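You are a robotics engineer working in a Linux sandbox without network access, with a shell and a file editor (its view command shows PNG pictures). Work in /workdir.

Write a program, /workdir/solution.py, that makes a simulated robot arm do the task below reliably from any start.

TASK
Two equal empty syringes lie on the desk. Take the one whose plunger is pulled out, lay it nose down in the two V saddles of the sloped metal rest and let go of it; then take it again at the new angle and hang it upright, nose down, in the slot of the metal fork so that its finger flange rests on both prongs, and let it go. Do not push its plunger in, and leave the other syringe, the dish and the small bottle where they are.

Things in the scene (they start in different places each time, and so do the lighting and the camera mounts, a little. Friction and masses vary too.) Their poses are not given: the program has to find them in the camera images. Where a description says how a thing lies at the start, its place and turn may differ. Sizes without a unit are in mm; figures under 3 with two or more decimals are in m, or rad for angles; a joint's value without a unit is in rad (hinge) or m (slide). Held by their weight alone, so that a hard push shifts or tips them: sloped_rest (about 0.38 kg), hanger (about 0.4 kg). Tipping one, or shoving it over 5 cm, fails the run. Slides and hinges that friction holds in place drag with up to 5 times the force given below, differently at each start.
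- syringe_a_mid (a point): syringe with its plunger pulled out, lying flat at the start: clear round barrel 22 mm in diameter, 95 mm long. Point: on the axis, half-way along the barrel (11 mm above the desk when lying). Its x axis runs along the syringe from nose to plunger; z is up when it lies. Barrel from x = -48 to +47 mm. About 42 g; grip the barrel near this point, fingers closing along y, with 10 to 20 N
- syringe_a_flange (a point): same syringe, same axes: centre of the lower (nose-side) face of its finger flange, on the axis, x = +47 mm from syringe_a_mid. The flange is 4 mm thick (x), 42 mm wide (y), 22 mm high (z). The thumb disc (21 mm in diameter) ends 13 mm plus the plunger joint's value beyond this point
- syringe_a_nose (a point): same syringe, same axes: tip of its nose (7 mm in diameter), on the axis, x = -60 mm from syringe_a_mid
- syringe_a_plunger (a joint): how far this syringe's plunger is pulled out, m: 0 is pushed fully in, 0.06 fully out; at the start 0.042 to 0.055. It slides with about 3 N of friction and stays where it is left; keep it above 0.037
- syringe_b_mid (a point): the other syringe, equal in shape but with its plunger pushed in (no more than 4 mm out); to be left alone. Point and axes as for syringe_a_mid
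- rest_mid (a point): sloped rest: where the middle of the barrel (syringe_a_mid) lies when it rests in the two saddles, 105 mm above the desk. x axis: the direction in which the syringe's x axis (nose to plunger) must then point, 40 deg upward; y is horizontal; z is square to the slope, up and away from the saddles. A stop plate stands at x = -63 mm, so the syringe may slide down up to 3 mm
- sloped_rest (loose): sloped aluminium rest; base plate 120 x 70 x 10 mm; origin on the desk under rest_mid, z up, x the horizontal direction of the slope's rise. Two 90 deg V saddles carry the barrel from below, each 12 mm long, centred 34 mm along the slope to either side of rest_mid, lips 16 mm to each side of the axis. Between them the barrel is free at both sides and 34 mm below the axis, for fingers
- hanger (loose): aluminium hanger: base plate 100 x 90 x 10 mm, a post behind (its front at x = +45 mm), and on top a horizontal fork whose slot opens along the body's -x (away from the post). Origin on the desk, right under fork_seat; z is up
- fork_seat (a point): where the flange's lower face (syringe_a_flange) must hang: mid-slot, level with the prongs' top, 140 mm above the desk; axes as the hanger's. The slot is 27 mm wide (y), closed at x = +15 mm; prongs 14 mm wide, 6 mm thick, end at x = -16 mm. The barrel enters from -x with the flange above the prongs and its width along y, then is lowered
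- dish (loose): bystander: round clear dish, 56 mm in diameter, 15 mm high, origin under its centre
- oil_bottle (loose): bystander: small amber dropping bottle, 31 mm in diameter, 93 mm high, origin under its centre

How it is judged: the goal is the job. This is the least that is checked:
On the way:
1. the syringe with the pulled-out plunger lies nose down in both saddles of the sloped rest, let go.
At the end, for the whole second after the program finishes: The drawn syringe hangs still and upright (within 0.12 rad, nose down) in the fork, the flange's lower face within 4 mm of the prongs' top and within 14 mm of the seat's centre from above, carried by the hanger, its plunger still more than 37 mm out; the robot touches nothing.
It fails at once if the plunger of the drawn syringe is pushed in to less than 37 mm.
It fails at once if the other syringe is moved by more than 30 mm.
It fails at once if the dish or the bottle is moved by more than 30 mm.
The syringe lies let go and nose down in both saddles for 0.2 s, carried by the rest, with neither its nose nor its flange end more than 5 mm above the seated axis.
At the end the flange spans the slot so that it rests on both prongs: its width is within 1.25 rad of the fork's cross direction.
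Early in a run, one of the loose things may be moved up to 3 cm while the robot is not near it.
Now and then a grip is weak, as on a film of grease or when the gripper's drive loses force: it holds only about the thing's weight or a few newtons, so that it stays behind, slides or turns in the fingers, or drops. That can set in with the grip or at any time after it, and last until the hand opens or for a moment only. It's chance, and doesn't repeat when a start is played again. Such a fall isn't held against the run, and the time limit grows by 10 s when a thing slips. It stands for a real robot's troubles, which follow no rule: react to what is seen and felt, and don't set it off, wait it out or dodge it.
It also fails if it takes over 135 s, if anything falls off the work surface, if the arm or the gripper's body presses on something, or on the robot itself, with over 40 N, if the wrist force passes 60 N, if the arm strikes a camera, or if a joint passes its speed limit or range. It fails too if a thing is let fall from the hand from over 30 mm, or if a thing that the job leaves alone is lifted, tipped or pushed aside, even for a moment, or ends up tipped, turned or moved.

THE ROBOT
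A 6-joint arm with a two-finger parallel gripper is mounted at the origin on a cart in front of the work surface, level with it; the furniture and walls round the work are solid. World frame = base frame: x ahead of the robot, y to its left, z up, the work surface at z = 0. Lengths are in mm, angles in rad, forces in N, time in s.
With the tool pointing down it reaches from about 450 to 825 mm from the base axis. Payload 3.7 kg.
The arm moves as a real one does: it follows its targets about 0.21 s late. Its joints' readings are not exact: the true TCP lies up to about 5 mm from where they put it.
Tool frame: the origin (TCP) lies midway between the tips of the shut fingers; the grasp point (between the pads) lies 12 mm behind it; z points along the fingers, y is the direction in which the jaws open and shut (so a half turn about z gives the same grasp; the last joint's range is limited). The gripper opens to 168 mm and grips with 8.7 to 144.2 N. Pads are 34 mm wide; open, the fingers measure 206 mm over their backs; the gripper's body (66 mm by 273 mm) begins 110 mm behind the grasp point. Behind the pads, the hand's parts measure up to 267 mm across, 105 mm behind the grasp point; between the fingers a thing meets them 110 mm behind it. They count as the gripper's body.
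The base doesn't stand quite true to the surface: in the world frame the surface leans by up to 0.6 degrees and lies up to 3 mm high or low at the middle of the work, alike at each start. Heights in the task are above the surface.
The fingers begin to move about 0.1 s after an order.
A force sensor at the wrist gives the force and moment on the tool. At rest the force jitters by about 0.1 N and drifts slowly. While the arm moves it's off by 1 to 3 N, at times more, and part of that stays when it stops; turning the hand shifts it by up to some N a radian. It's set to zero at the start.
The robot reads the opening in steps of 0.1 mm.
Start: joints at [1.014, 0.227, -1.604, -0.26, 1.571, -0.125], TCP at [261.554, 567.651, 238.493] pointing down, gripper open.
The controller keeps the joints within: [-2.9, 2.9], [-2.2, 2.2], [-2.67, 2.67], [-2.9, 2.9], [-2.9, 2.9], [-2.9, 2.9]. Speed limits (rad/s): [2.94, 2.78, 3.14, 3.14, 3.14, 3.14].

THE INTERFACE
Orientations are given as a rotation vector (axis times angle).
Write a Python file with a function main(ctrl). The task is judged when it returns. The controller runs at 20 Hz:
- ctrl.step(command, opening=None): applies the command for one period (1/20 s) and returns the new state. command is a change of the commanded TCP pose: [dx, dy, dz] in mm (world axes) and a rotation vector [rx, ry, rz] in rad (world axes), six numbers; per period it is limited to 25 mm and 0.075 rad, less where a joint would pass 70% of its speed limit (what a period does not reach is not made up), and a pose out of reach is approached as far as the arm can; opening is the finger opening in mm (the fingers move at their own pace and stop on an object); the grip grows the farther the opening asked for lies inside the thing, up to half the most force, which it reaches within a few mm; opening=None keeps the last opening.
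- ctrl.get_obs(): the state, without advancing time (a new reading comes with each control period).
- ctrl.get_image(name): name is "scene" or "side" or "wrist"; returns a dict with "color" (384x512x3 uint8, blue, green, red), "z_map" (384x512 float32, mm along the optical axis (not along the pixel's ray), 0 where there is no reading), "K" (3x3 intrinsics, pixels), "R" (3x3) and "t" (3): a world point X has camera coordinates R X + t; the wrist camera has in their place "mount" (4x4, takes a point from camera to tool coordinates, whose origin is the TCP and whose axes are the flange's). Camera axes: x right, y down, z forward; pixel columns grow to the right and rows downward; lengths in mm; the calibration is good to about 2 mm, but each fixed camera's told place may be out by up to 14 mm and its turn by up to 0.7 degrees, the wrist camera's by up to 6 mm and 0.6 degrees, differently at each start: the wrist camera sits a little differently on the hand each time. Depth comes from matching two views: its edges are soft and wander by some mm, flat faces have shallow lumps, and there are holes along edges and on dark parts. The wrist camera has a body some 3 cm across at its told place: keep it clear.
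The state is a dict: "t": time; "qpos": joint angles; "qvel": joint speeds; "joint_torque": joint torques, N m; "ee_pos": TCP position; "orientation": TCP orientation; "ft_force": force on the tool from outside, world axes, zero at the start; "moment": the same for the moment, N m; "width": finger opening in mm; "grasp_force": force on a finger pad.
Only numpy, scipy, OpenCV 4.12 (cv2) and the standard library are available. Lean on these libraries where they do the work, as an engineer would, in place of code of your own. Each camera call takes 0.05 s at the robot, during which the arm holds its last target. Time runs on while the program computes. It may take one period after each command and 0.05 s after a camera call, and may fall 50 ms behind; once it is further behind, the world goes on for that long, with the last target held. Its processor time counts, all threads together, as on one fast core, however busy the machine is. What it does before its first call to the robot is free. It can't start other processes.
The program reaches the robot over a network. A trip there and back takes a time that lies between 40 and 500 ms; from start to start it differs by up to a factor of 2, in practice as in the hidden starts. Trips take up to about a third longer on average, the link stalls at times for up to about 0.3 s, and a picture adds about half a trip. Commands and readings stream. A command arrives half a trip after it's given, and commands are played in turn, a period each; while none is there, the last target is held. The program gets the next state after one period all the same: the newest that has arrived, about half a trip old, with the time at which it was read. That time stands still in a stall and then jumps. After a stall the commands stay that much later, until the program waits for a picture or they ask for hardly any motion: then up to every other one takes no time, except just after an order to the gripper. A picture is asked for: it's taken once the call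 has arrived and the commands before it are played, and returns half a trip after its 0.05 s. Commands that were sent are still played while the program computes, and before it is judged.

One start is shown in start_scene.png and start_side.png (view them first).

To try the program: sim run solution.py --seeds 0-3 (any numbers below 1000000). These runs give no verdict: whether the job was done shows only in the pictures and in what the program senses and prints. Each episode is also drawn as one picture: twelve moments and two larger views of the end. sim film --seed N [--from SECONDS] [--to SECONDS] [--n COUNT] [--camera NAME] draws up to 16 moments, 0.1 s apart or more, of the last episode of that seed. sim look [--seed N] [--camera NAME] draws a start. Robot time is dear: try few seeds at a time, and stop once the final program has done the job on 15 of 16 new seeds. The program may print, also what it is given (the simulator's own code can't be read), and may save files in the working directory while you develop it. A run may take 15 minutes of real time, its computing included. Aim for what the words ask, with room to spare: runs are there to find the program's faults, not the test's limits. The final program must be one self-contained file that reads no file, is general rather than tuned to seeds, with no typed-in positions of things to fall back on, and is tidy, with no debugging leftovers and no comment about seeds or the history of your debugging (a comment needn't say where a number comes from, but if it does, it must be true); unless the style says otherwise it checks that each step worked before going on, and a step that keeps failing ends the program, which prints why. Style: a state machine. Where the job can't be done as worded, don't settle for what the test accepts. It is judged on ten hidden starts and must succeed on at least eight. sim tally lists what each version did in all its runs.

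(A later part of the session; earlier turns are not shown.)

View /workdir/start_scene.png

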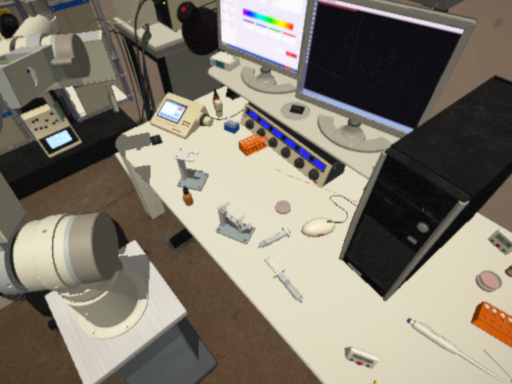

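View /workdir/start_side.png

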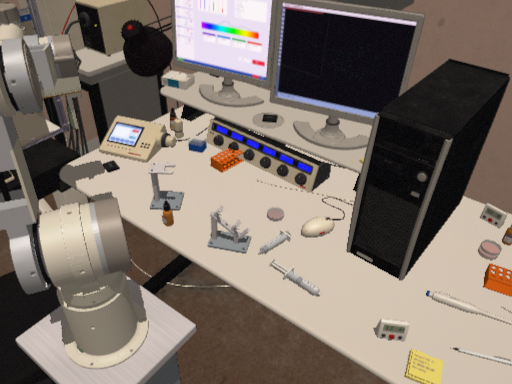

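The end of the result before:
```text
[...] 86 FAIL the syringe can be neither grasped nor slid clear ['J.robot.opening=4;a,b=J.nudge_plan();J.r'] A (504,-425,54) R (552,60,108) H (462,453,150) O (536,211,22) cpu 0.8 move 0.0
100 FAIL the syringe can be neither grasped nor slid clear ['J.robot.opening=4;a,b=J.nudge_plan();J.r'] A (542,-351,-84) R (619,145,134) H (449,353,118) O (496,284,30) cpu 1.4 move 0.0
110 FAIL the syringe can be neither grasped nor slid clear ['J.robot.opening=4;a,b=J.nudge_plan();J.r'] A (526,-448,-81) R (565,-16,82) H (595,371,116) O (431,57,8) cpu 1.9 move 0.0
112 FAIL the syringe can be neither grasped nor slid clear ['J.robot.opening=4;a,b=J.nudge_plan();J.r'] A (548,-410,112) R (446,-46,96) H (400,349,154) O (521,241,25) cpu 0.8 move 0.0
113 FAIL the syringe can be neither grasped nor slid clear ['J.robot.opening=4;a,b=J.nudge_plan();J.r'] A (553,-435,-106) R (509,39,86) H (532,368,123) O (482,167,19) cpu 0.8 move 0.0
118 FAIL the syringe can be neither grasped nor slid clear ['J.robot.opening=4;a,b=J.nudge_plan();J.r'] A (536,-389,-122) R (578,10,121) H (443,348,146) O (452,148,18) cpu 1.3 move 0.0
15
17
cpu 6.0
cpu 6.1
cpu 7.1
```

```bash
cd /workdir && export OPENBLAS_NUM_THREADS=1; md5sum solution.py; sim run solution.py --seeds 603 2>&1 | tail -28; sim run solution.py --seeds 508 2>&1 | tail -28; sim film --seed 603 --from 9 --to 30 --n 16 --camera wrist
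```

```text
6aa3480522908497a0b2917235f217ac  solution.py
seed 603: ran (70.43 s, 5.99 s of it while the program computed)
  peaks (forces smoothed over 0.04 s; joint_speed as a share of its limit): {'wrist_N': 6.92, 'joint_speed': 0.45}
  printed:
       0.0 s  SURVEY
       7.5 s  PICK
       7.5 s  PICK: no room to grasp the syringe
       7.5 s  NUDGE
      18.4 s  SEARCH
      19.8 s  PICK
      38.7 s  LAY
      47.1 s  REGRASP
      55.6 s  HANG
      67.6 s  VERIFY
      68.9 s  done: the syringe hangs in the fork
seed 603 drawn, picture: /workdir/pics/film_91_603.png
1 run
seed 508: ran (72.49 s, 5.54 s of it while the program computed)
  peaks (forces smoothed over 0.04 s; joint_speed as a share of its limit): {'wrist_N': 3.3, 'joint_speed': 0.46}
  printed:
       0.0 s  SURVEY
       6.5 s  PICK
       6.5 s  PICK: no room to grasp the syringe
       6.5 s  NUDGE
      18.1 s  SEARCH
      19.1 s  PICK
      28.6 s  LAY
      28.6 s  LAY: the syringe cannot be laid in the rest as it is held
      28.6 s  PUT_DOWN
      34.2 s  SEARCH
      35.1 s  PICK
      41.9 s  LAY
      50.3 s  REGRASP
      59.5 s  HANG
      70.1 s  VERIFY
      71.1 s  done: the syringe hangs in the fork
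seed 508 drawn, picture: /workdir/pics/film_92_508.png
1 run
picture: /workdir/pics/part_3_603.png
```

View /workdir/pics/part_3_603.png

View /workdir/pics/film_91_603.png

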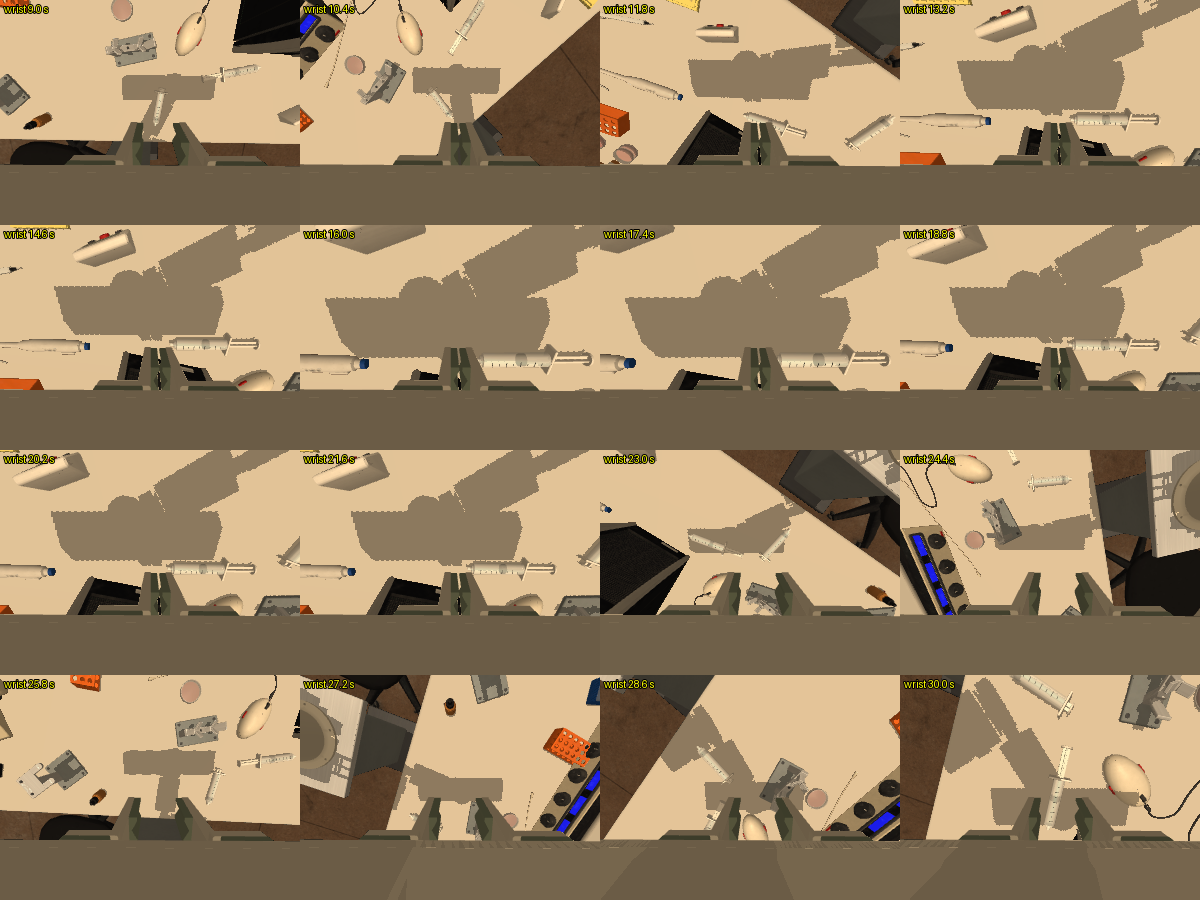

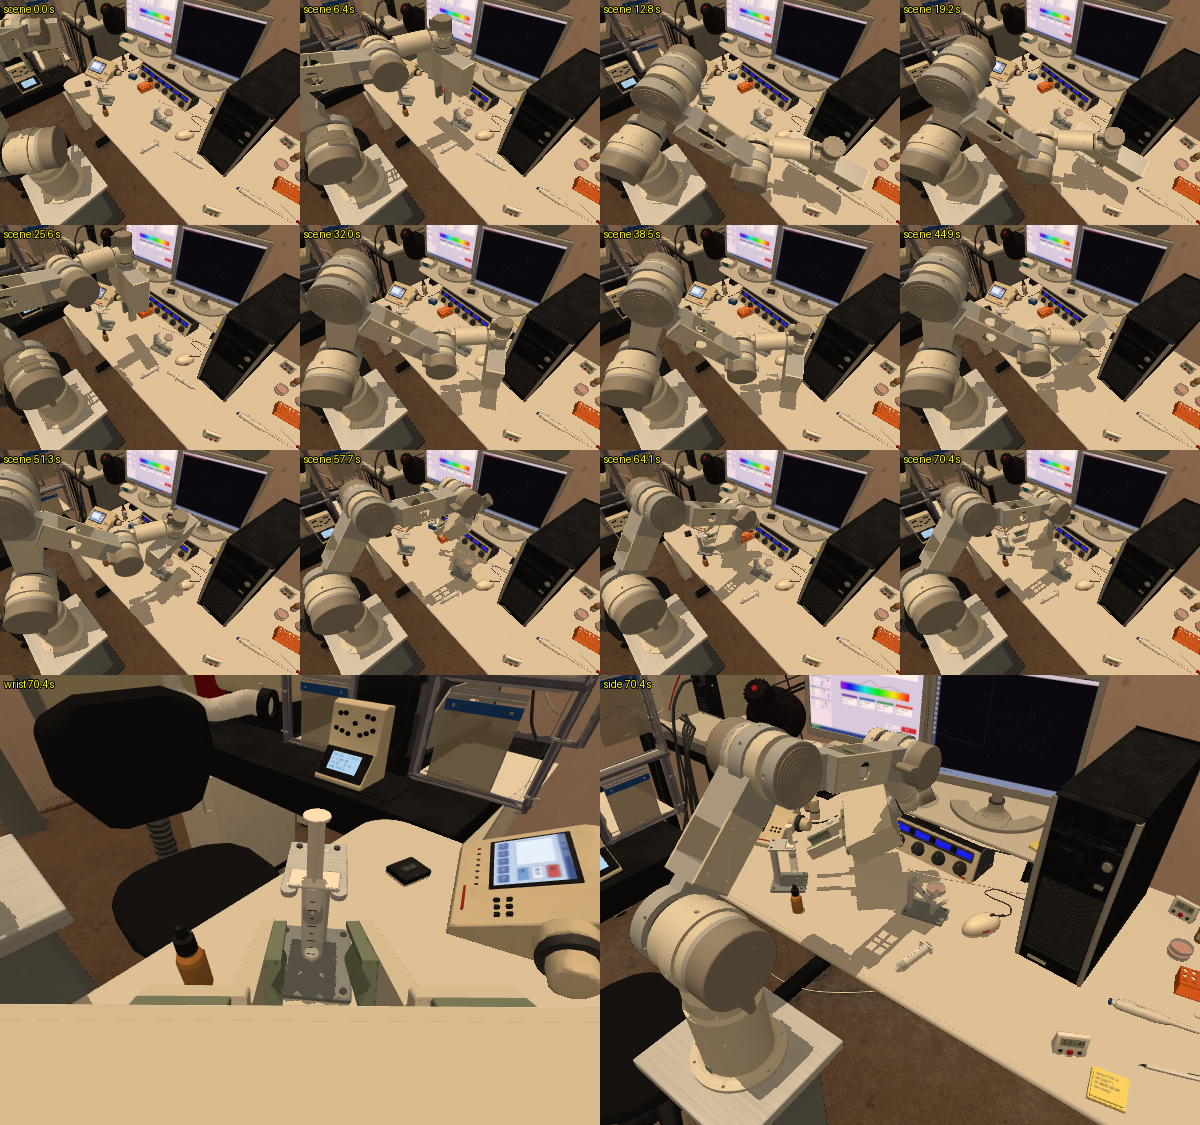

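```bash
cd /workdir && for s in 700-703 704-707; do sim run solution.py --seeds $s > f$s.txt 2>&1; grep -v "s  \(SURVEY\|PICK\|LAY\|REGRASP\|HANG\|VERIFY\)$\|printed:" f$s.txt; grep -q "giving up\|Traceback" f$s.txt && break; done
```

```text
seed 700: ran (50.42 s, 2.51 s of it while the program computed)
  peaks (forces smoothed over 0.04 s; joint_speed as a share of its limit): {'wrist_N': 3.49, 'joint_speed': 0.45}
      48.9 s  done: the syringe hangs in the fork
seed 701: ran (45.1 s, 3.34 s of it while the program computed)
  peaks (forces smoothed over 0.04 s; joint_speed as a share of its limit): {'wrist_N': 3.75, 'joint_speed': 0.46}
      43.7 s  done: the syringe hangs in the fork
seed 702: ran (47.23 s, 2.4 s of it while the program computed)
  peaks (forces smoothed over 0.04 s; joint_speed as a share of its limit): {'wrist_N': 3.4, 'joint_speed': 0.47}
      45.7 s  done: the syringe hangs in the fork
seed 703: ran (46.84 s, 1.72 s of it while the program computed)
  peaks (forces smoothed over 0.04 s; joint_speed as a share of its limit): {'wrist_N': 3.43, 'joint_speed': 0.46}
      45.4 s  done: the syringe hangs in the fork
seed 700 drawn, picture: /workdir/pics/film_96_700.png
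seed 701 drawn, picture: /workdir/pics/film_96_701.png
seed 702 drawn, picture: /workdir/pics/film_96_702.png
seed 703 drawn, picture: /workdir/pics/film_96_703.png
4 run
seed 704: ran (49.48 s, 3.35 s of it while the program computed)
  peaks (forces smoothed over 0.04 s; joint_speed as a share of its limit): {'wrist_N': 3.69, 'joint_speed': 0.47}
      48.0 s  done: the syringe hangs in the fork
seed 705: ran (42.9 s, 1.34 s of it while the program computed)
  peaks (forces smoothed over 0.04 s; joint_speed as a share of its limit): {'wrist_N': 3.12, 'joint_speed': 0.42}
      41.5 s  done: the syringe hangs in the fork
seed 706: ran (45.51 s, 1.11 s of it while the program computed)
  peaks (forces smoothed over 0.04 s; joint_speed as a share of its limit): {'wrist_N': 3.53, 'joint_speed': 0.46}
      44.0 s  done: the syringe hangs in the fork
seed 707: ran (47.35 s, 1.8 s of it while the program computed)
  peaks (forces smoothed over 0.04 s; joint_speed as a share of its limit): {'wrist_N': 3.79, 'joint_speed': 0.44}
      45.9 s  done: the syringe hangs in the fork
seed 704 drawn, picture: /workdir/pics/film_100_704.png
seed 705 drawn, picture: /workdir/pics/film_100_705.png
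seed 706 drawn, picture: /workdir/pics/film_100_706.png
seed 707 drawn, picture: /workdir/pics/film_100_707.png
4 run
```

```bash
cd /workdir && for s in 708-711 712-715; do sim run solution.py --seeds $s > f$s.txt 2>&1; grep -v "s  \(SURVEY\|PICK\|LAY\|REGRASP\|HANG\|VERIFY\)$\|printed:" f$s.txt; grep -q "giving up\|Traceback" f$s.txt && break; done
```

```text
seed 708: ran (52.86 s, 3.11 s of it while the program computed)
  peaks (forces smoothed over 0.04 s; joint_speed as a share of its limit): {'wrist_N': 3.76, 'joint_speed': 0.46}
      51.4 s  done: the syringe hangs in the fork
seed 709: ran (47.6 s, 1.81 s of it while the program computed)
  peaks (forces smoothed over 0.04 s; joint_speed as a share of its limit): {'wrist_N': 3.43, 'joint_speed': 0.44}
      46.1 s  done: the syringe hangs in the fork
seed 710: ran (45.8 s, 1.19 s of it while the program computed)
  peaks (forces smoothed over 0.04 s; joint_speed as a share of its limit): {'wrist_N': 3.43, 'joint_speed': 0.44}
      44.3 s  done: the syringe hangs in the fork
seed 711: ran (47.22 s, 2.17 s of it while the program computed)
  peaks (forces smoothed over 0.04 s; joint_speed as a share of its limit): {'wrist_N': 3.39, 'joint_speed': 0.47}
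      45.8 s  done: the syringe hangs in the fork
seed 708 drawn, picture: /workdir/pics/film_104_708.png
seed 709 drawn, picture: /workdir/pics/film_104_709.png
seed 710 drawn, picture: /workdir/pics/film_104_710.png
seed 711 drawn, picture: /workdir/pics/film_104_711.png
4 run
seed 712: ran (66.09 s, 3.05 s of it while the program computed)
  peaks (forces smoothed over 0.04 s; joint_speed as a share of its limit): {'wrist_N': 3.38, 'joint_speed': 0.46}
      21.0 s  LAY: the syringe cannot be laid in the rest as it is held
      21.0 s  PUT_DOWN
      26.4 s  SEARCH
      64.7 s  done: the syringe hangs in the fork
seed 713: ran (68.71 s, 4.38 s of it while the program computed)
  peaks (forces smoothed over 0.04 s; joint_speed as a share of its limit): {'wrist_N': 7.17, 'joint_speed': 0.47}
      22.4 s  LAY: the syringe cannot be laid in the rest as it is held
      22.4 s  PUT_DOWN
      28.1 s  SEARCH
      67.2 s  done: the syringe hangs in the fork
seed 714: ran (50.95 s, 5.53 s of it while the program computed)
  peaks (forces smoothed over 0.04 s; joint_speed as a share of its limit): {'wrist_N': 4.3, 'joint_speed': 0.47}
      24.5 s  REGRASP: no grasp fits both the rest and the fork
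      24.5 s  SEARCH
      49.5 s  done: the syringe hangs in the fork
seed 715: ran (48.25 s, 2.4 s of it while the program computed)
  peaks (forces smoothed over 0.04 s; joint_speed as a share of its limit): {'wrist_N': 4.29, 'joint_speed': 0.46}
      46.8 s  done: the syringe hangs in the fork
seed 712 drawn, picture: /workdir/pics/film_108_712.png
seed 713 drawn, picture: /workdir/pics/film_108_713.png
seed 714 drawn, picture: /workdir/pics/film_108_714.png
seed 715 drawn, picture: /workdir/pics/film_108_715.png
4 run
```

```bash
cd /workdir && cat > mont.py <<'E'
import cv2,glob,numpy as np
A=[];B=[]
for s in range(700,716):
    im=cv2.imread(sorted(glob.glob(f'pics/film_*_{s}.png'))[-1])
    a=cv2.resize(im[780:1020,200:440],(300,300),interpolation=cv2.INTER_CUBIC);cv2.putText(a,str(s),(5,20),0,.7,(0,0,255),2);A.append(a)
    b=np.hstack([cv2.resize(x[75:195,85:215],(208,192),interpolation=cv2.INTER_CUBIC) for x in (im[:225,:300],im[450:675,900:1200])]);cv2.putText(b,str(s),(5,185),0,.7,(0,0,255),2);B.append(b)
for n,L in (('m.png',A),('m2.png',B)):cv2.imwrite(n,np.vstack([np.hstack(L[i:i+4]) for i in range(0,16,4)]))
E
python3 mont.py; grep -A18 "seed 714: ran" f712-715.txt | head -16; sim tally | tail -30; md5sum solution.py
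```

View /workdir/m.png

View /workdir/m2.png

```text
seed 714: ran (50.95 s, 5.53 s of it while the program computed)
  peaks (forces smoothed over 0.04 s; joint_speed as a share of its limit): {'wrist_N': 4.3, 'joint_speed': 0.47}
  printed:
       0.0 s  SURVEY
       6.5 s  PICK
      14.7 s  LAY
      24.5 s  REGRASP
      24.5 s  REGRASP: no grasp fits both the rest and the fork
      24.5 s  SEARCH
      26.2 s  REGRASP
      37.1 s  HANG
      48.5 s  VERIFY
      49.5 s  done: the syringe hangs in the fork
seed 715: ran (48.25 s, 2.4 s of it while the program computed)
  peaks (forces smoothed over 0.04 s; joint_speed as a share of its limit): {'wrist_N': 4.29, 'joint_speed': 0.46}
  printed:
versions 1-22: 46 runs
version 23, solution.py: 8 runs, on seeds 200-207; peak wrist force 4 N, highest fall 1 mm, largest shift of a thing to be left alone 0 mm
version 24, dev.py: 1 runs, on seeds 205; peak wrist force 3 N, highest fall 0 mm, largest shift of a thing to be left alone 0 mm
version 25, solution.py: 8 runs, on seeds 300-307; peak wrist force 5 N, highest fall 0 mm, largest shift of a thing to be left alone 0 mm
version 26, cap.py: 1 runs, on seeds 307; peak wrist force 0 N, highest fall 0 mm, largest shift of a thing to be left alone 0 mm
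version 27, solution.py: 4 runs, on seeds 400-403; peak wrist force 5 N, highest fall 6 mm, largest shift of a thing to be left alone 0 mm
version 28, dev.py: 1 runs, on seeds 402; peak wrist force 3 N, highest fall 0 mm, largest shift of a thing to be left alone 0 mm
version 29, solution.py: 12 runs, on seeds 500-511; peak wrist force 6 N, highest fall 1 mm, largest shift of a thing to be left alone 0 mm
version 30, dev.py: 2 runs, on seeds 505,508; peak wrist force 3 N, highest fall 0 mm, largest shift of a thing to be left alone 0 mm
version 31, dev.py: 1 runs, on seeds 508; peak wrist force 3 N, highest fall 0 mm, largest shift of a thing to be left alone 0 mm
version 32, solution.py: 5 runs, on seeds 508,600-603; peak wrist force 4 N, highest fall 2 mm, largest shift of a thing to be left alone 0 mm
version 33, dev.py: 1 runs, on seeds 603; peak wrist force 3 N, highest fall 0 mm, largest shift of a thing to be left alone 0 mm
version 34, solution.py as it stands: 18 runs, on seeds 508,603,700-715; peak wrist force 7 N, highest fall 2 mm, largest shift of a thing to be left alone 0 mm
6aa3480522908497a0b2917235f217ac  solution.py
```

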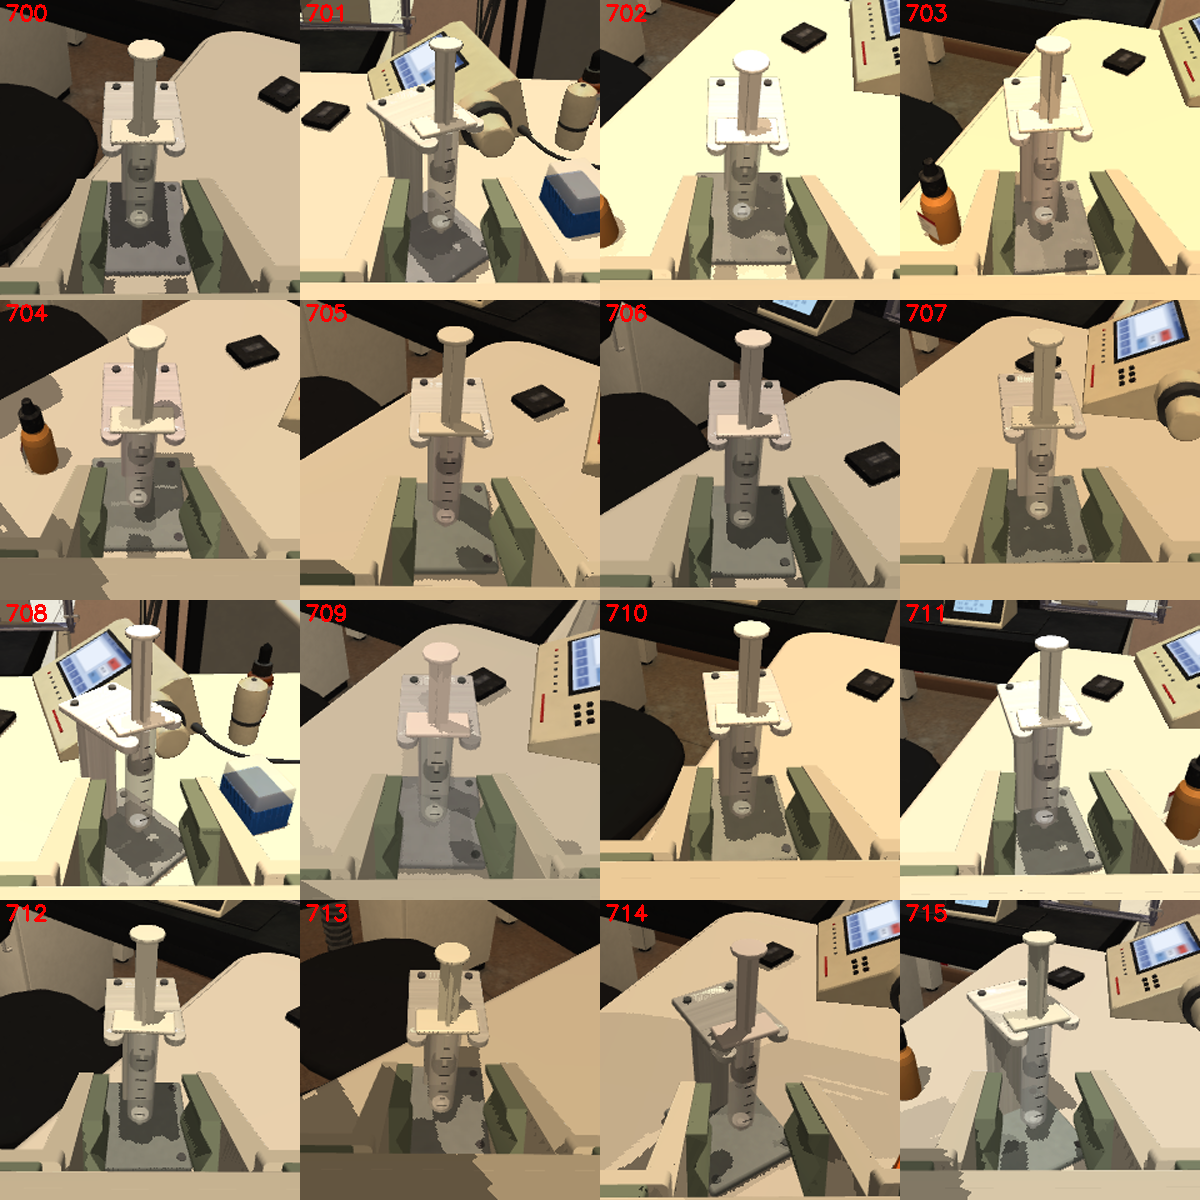

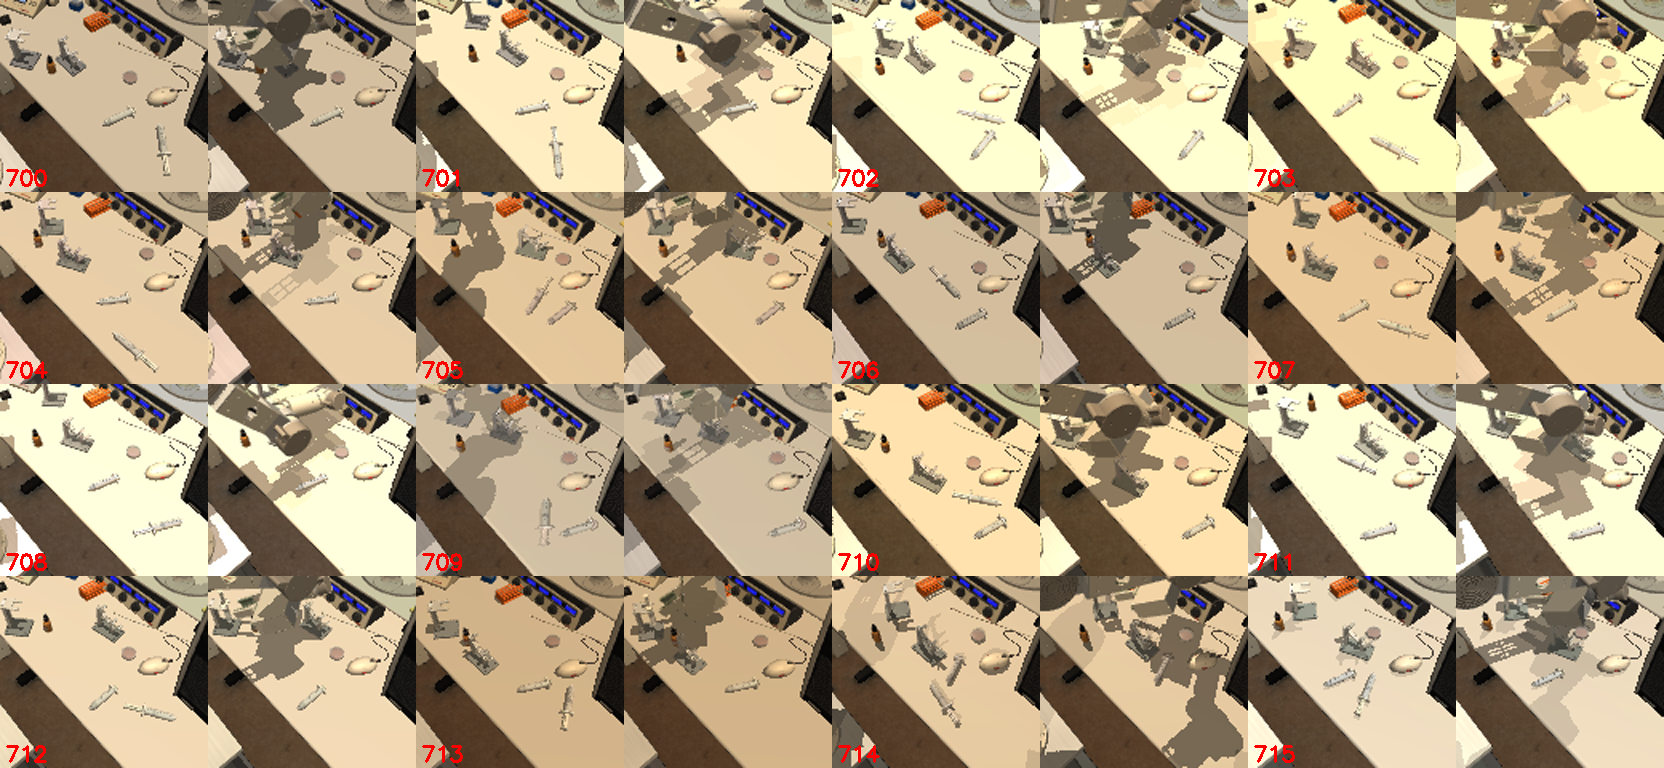

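```bash
cd /workdir && python3 - <<'E'
import ast,re
s=open('solution.py').read();t=ast.parse(s)
names={n.name for n in ast.walk(t) if isinstance(n,(ast.FunctionDef,ast.ClassDef))}|{n.id for n in ast.walk(t) if isinstance(n,ast.Name) and n.id.isupper()}|{a.asname or a.name for n in ast.walk(t) if isinstance(n,(ast.Import,ast.ImportFrom)) for a in n.names}
print('unused:',[n for n in names if len(re.findall(r'\b'+n+r'\b',s))<2])
print('lines',s.count('\n'),'file io:',re.findall(r'open\(|pickle|np\.load|imread',s),'seed:',re.findall('(?i)seed|debug',s))
E
md5sum solution.py
```

```text
unused: ['main']
lines 1524 file io: [] seed: []
6aa3480522908497a0b2917235f217ac  solution.py
```

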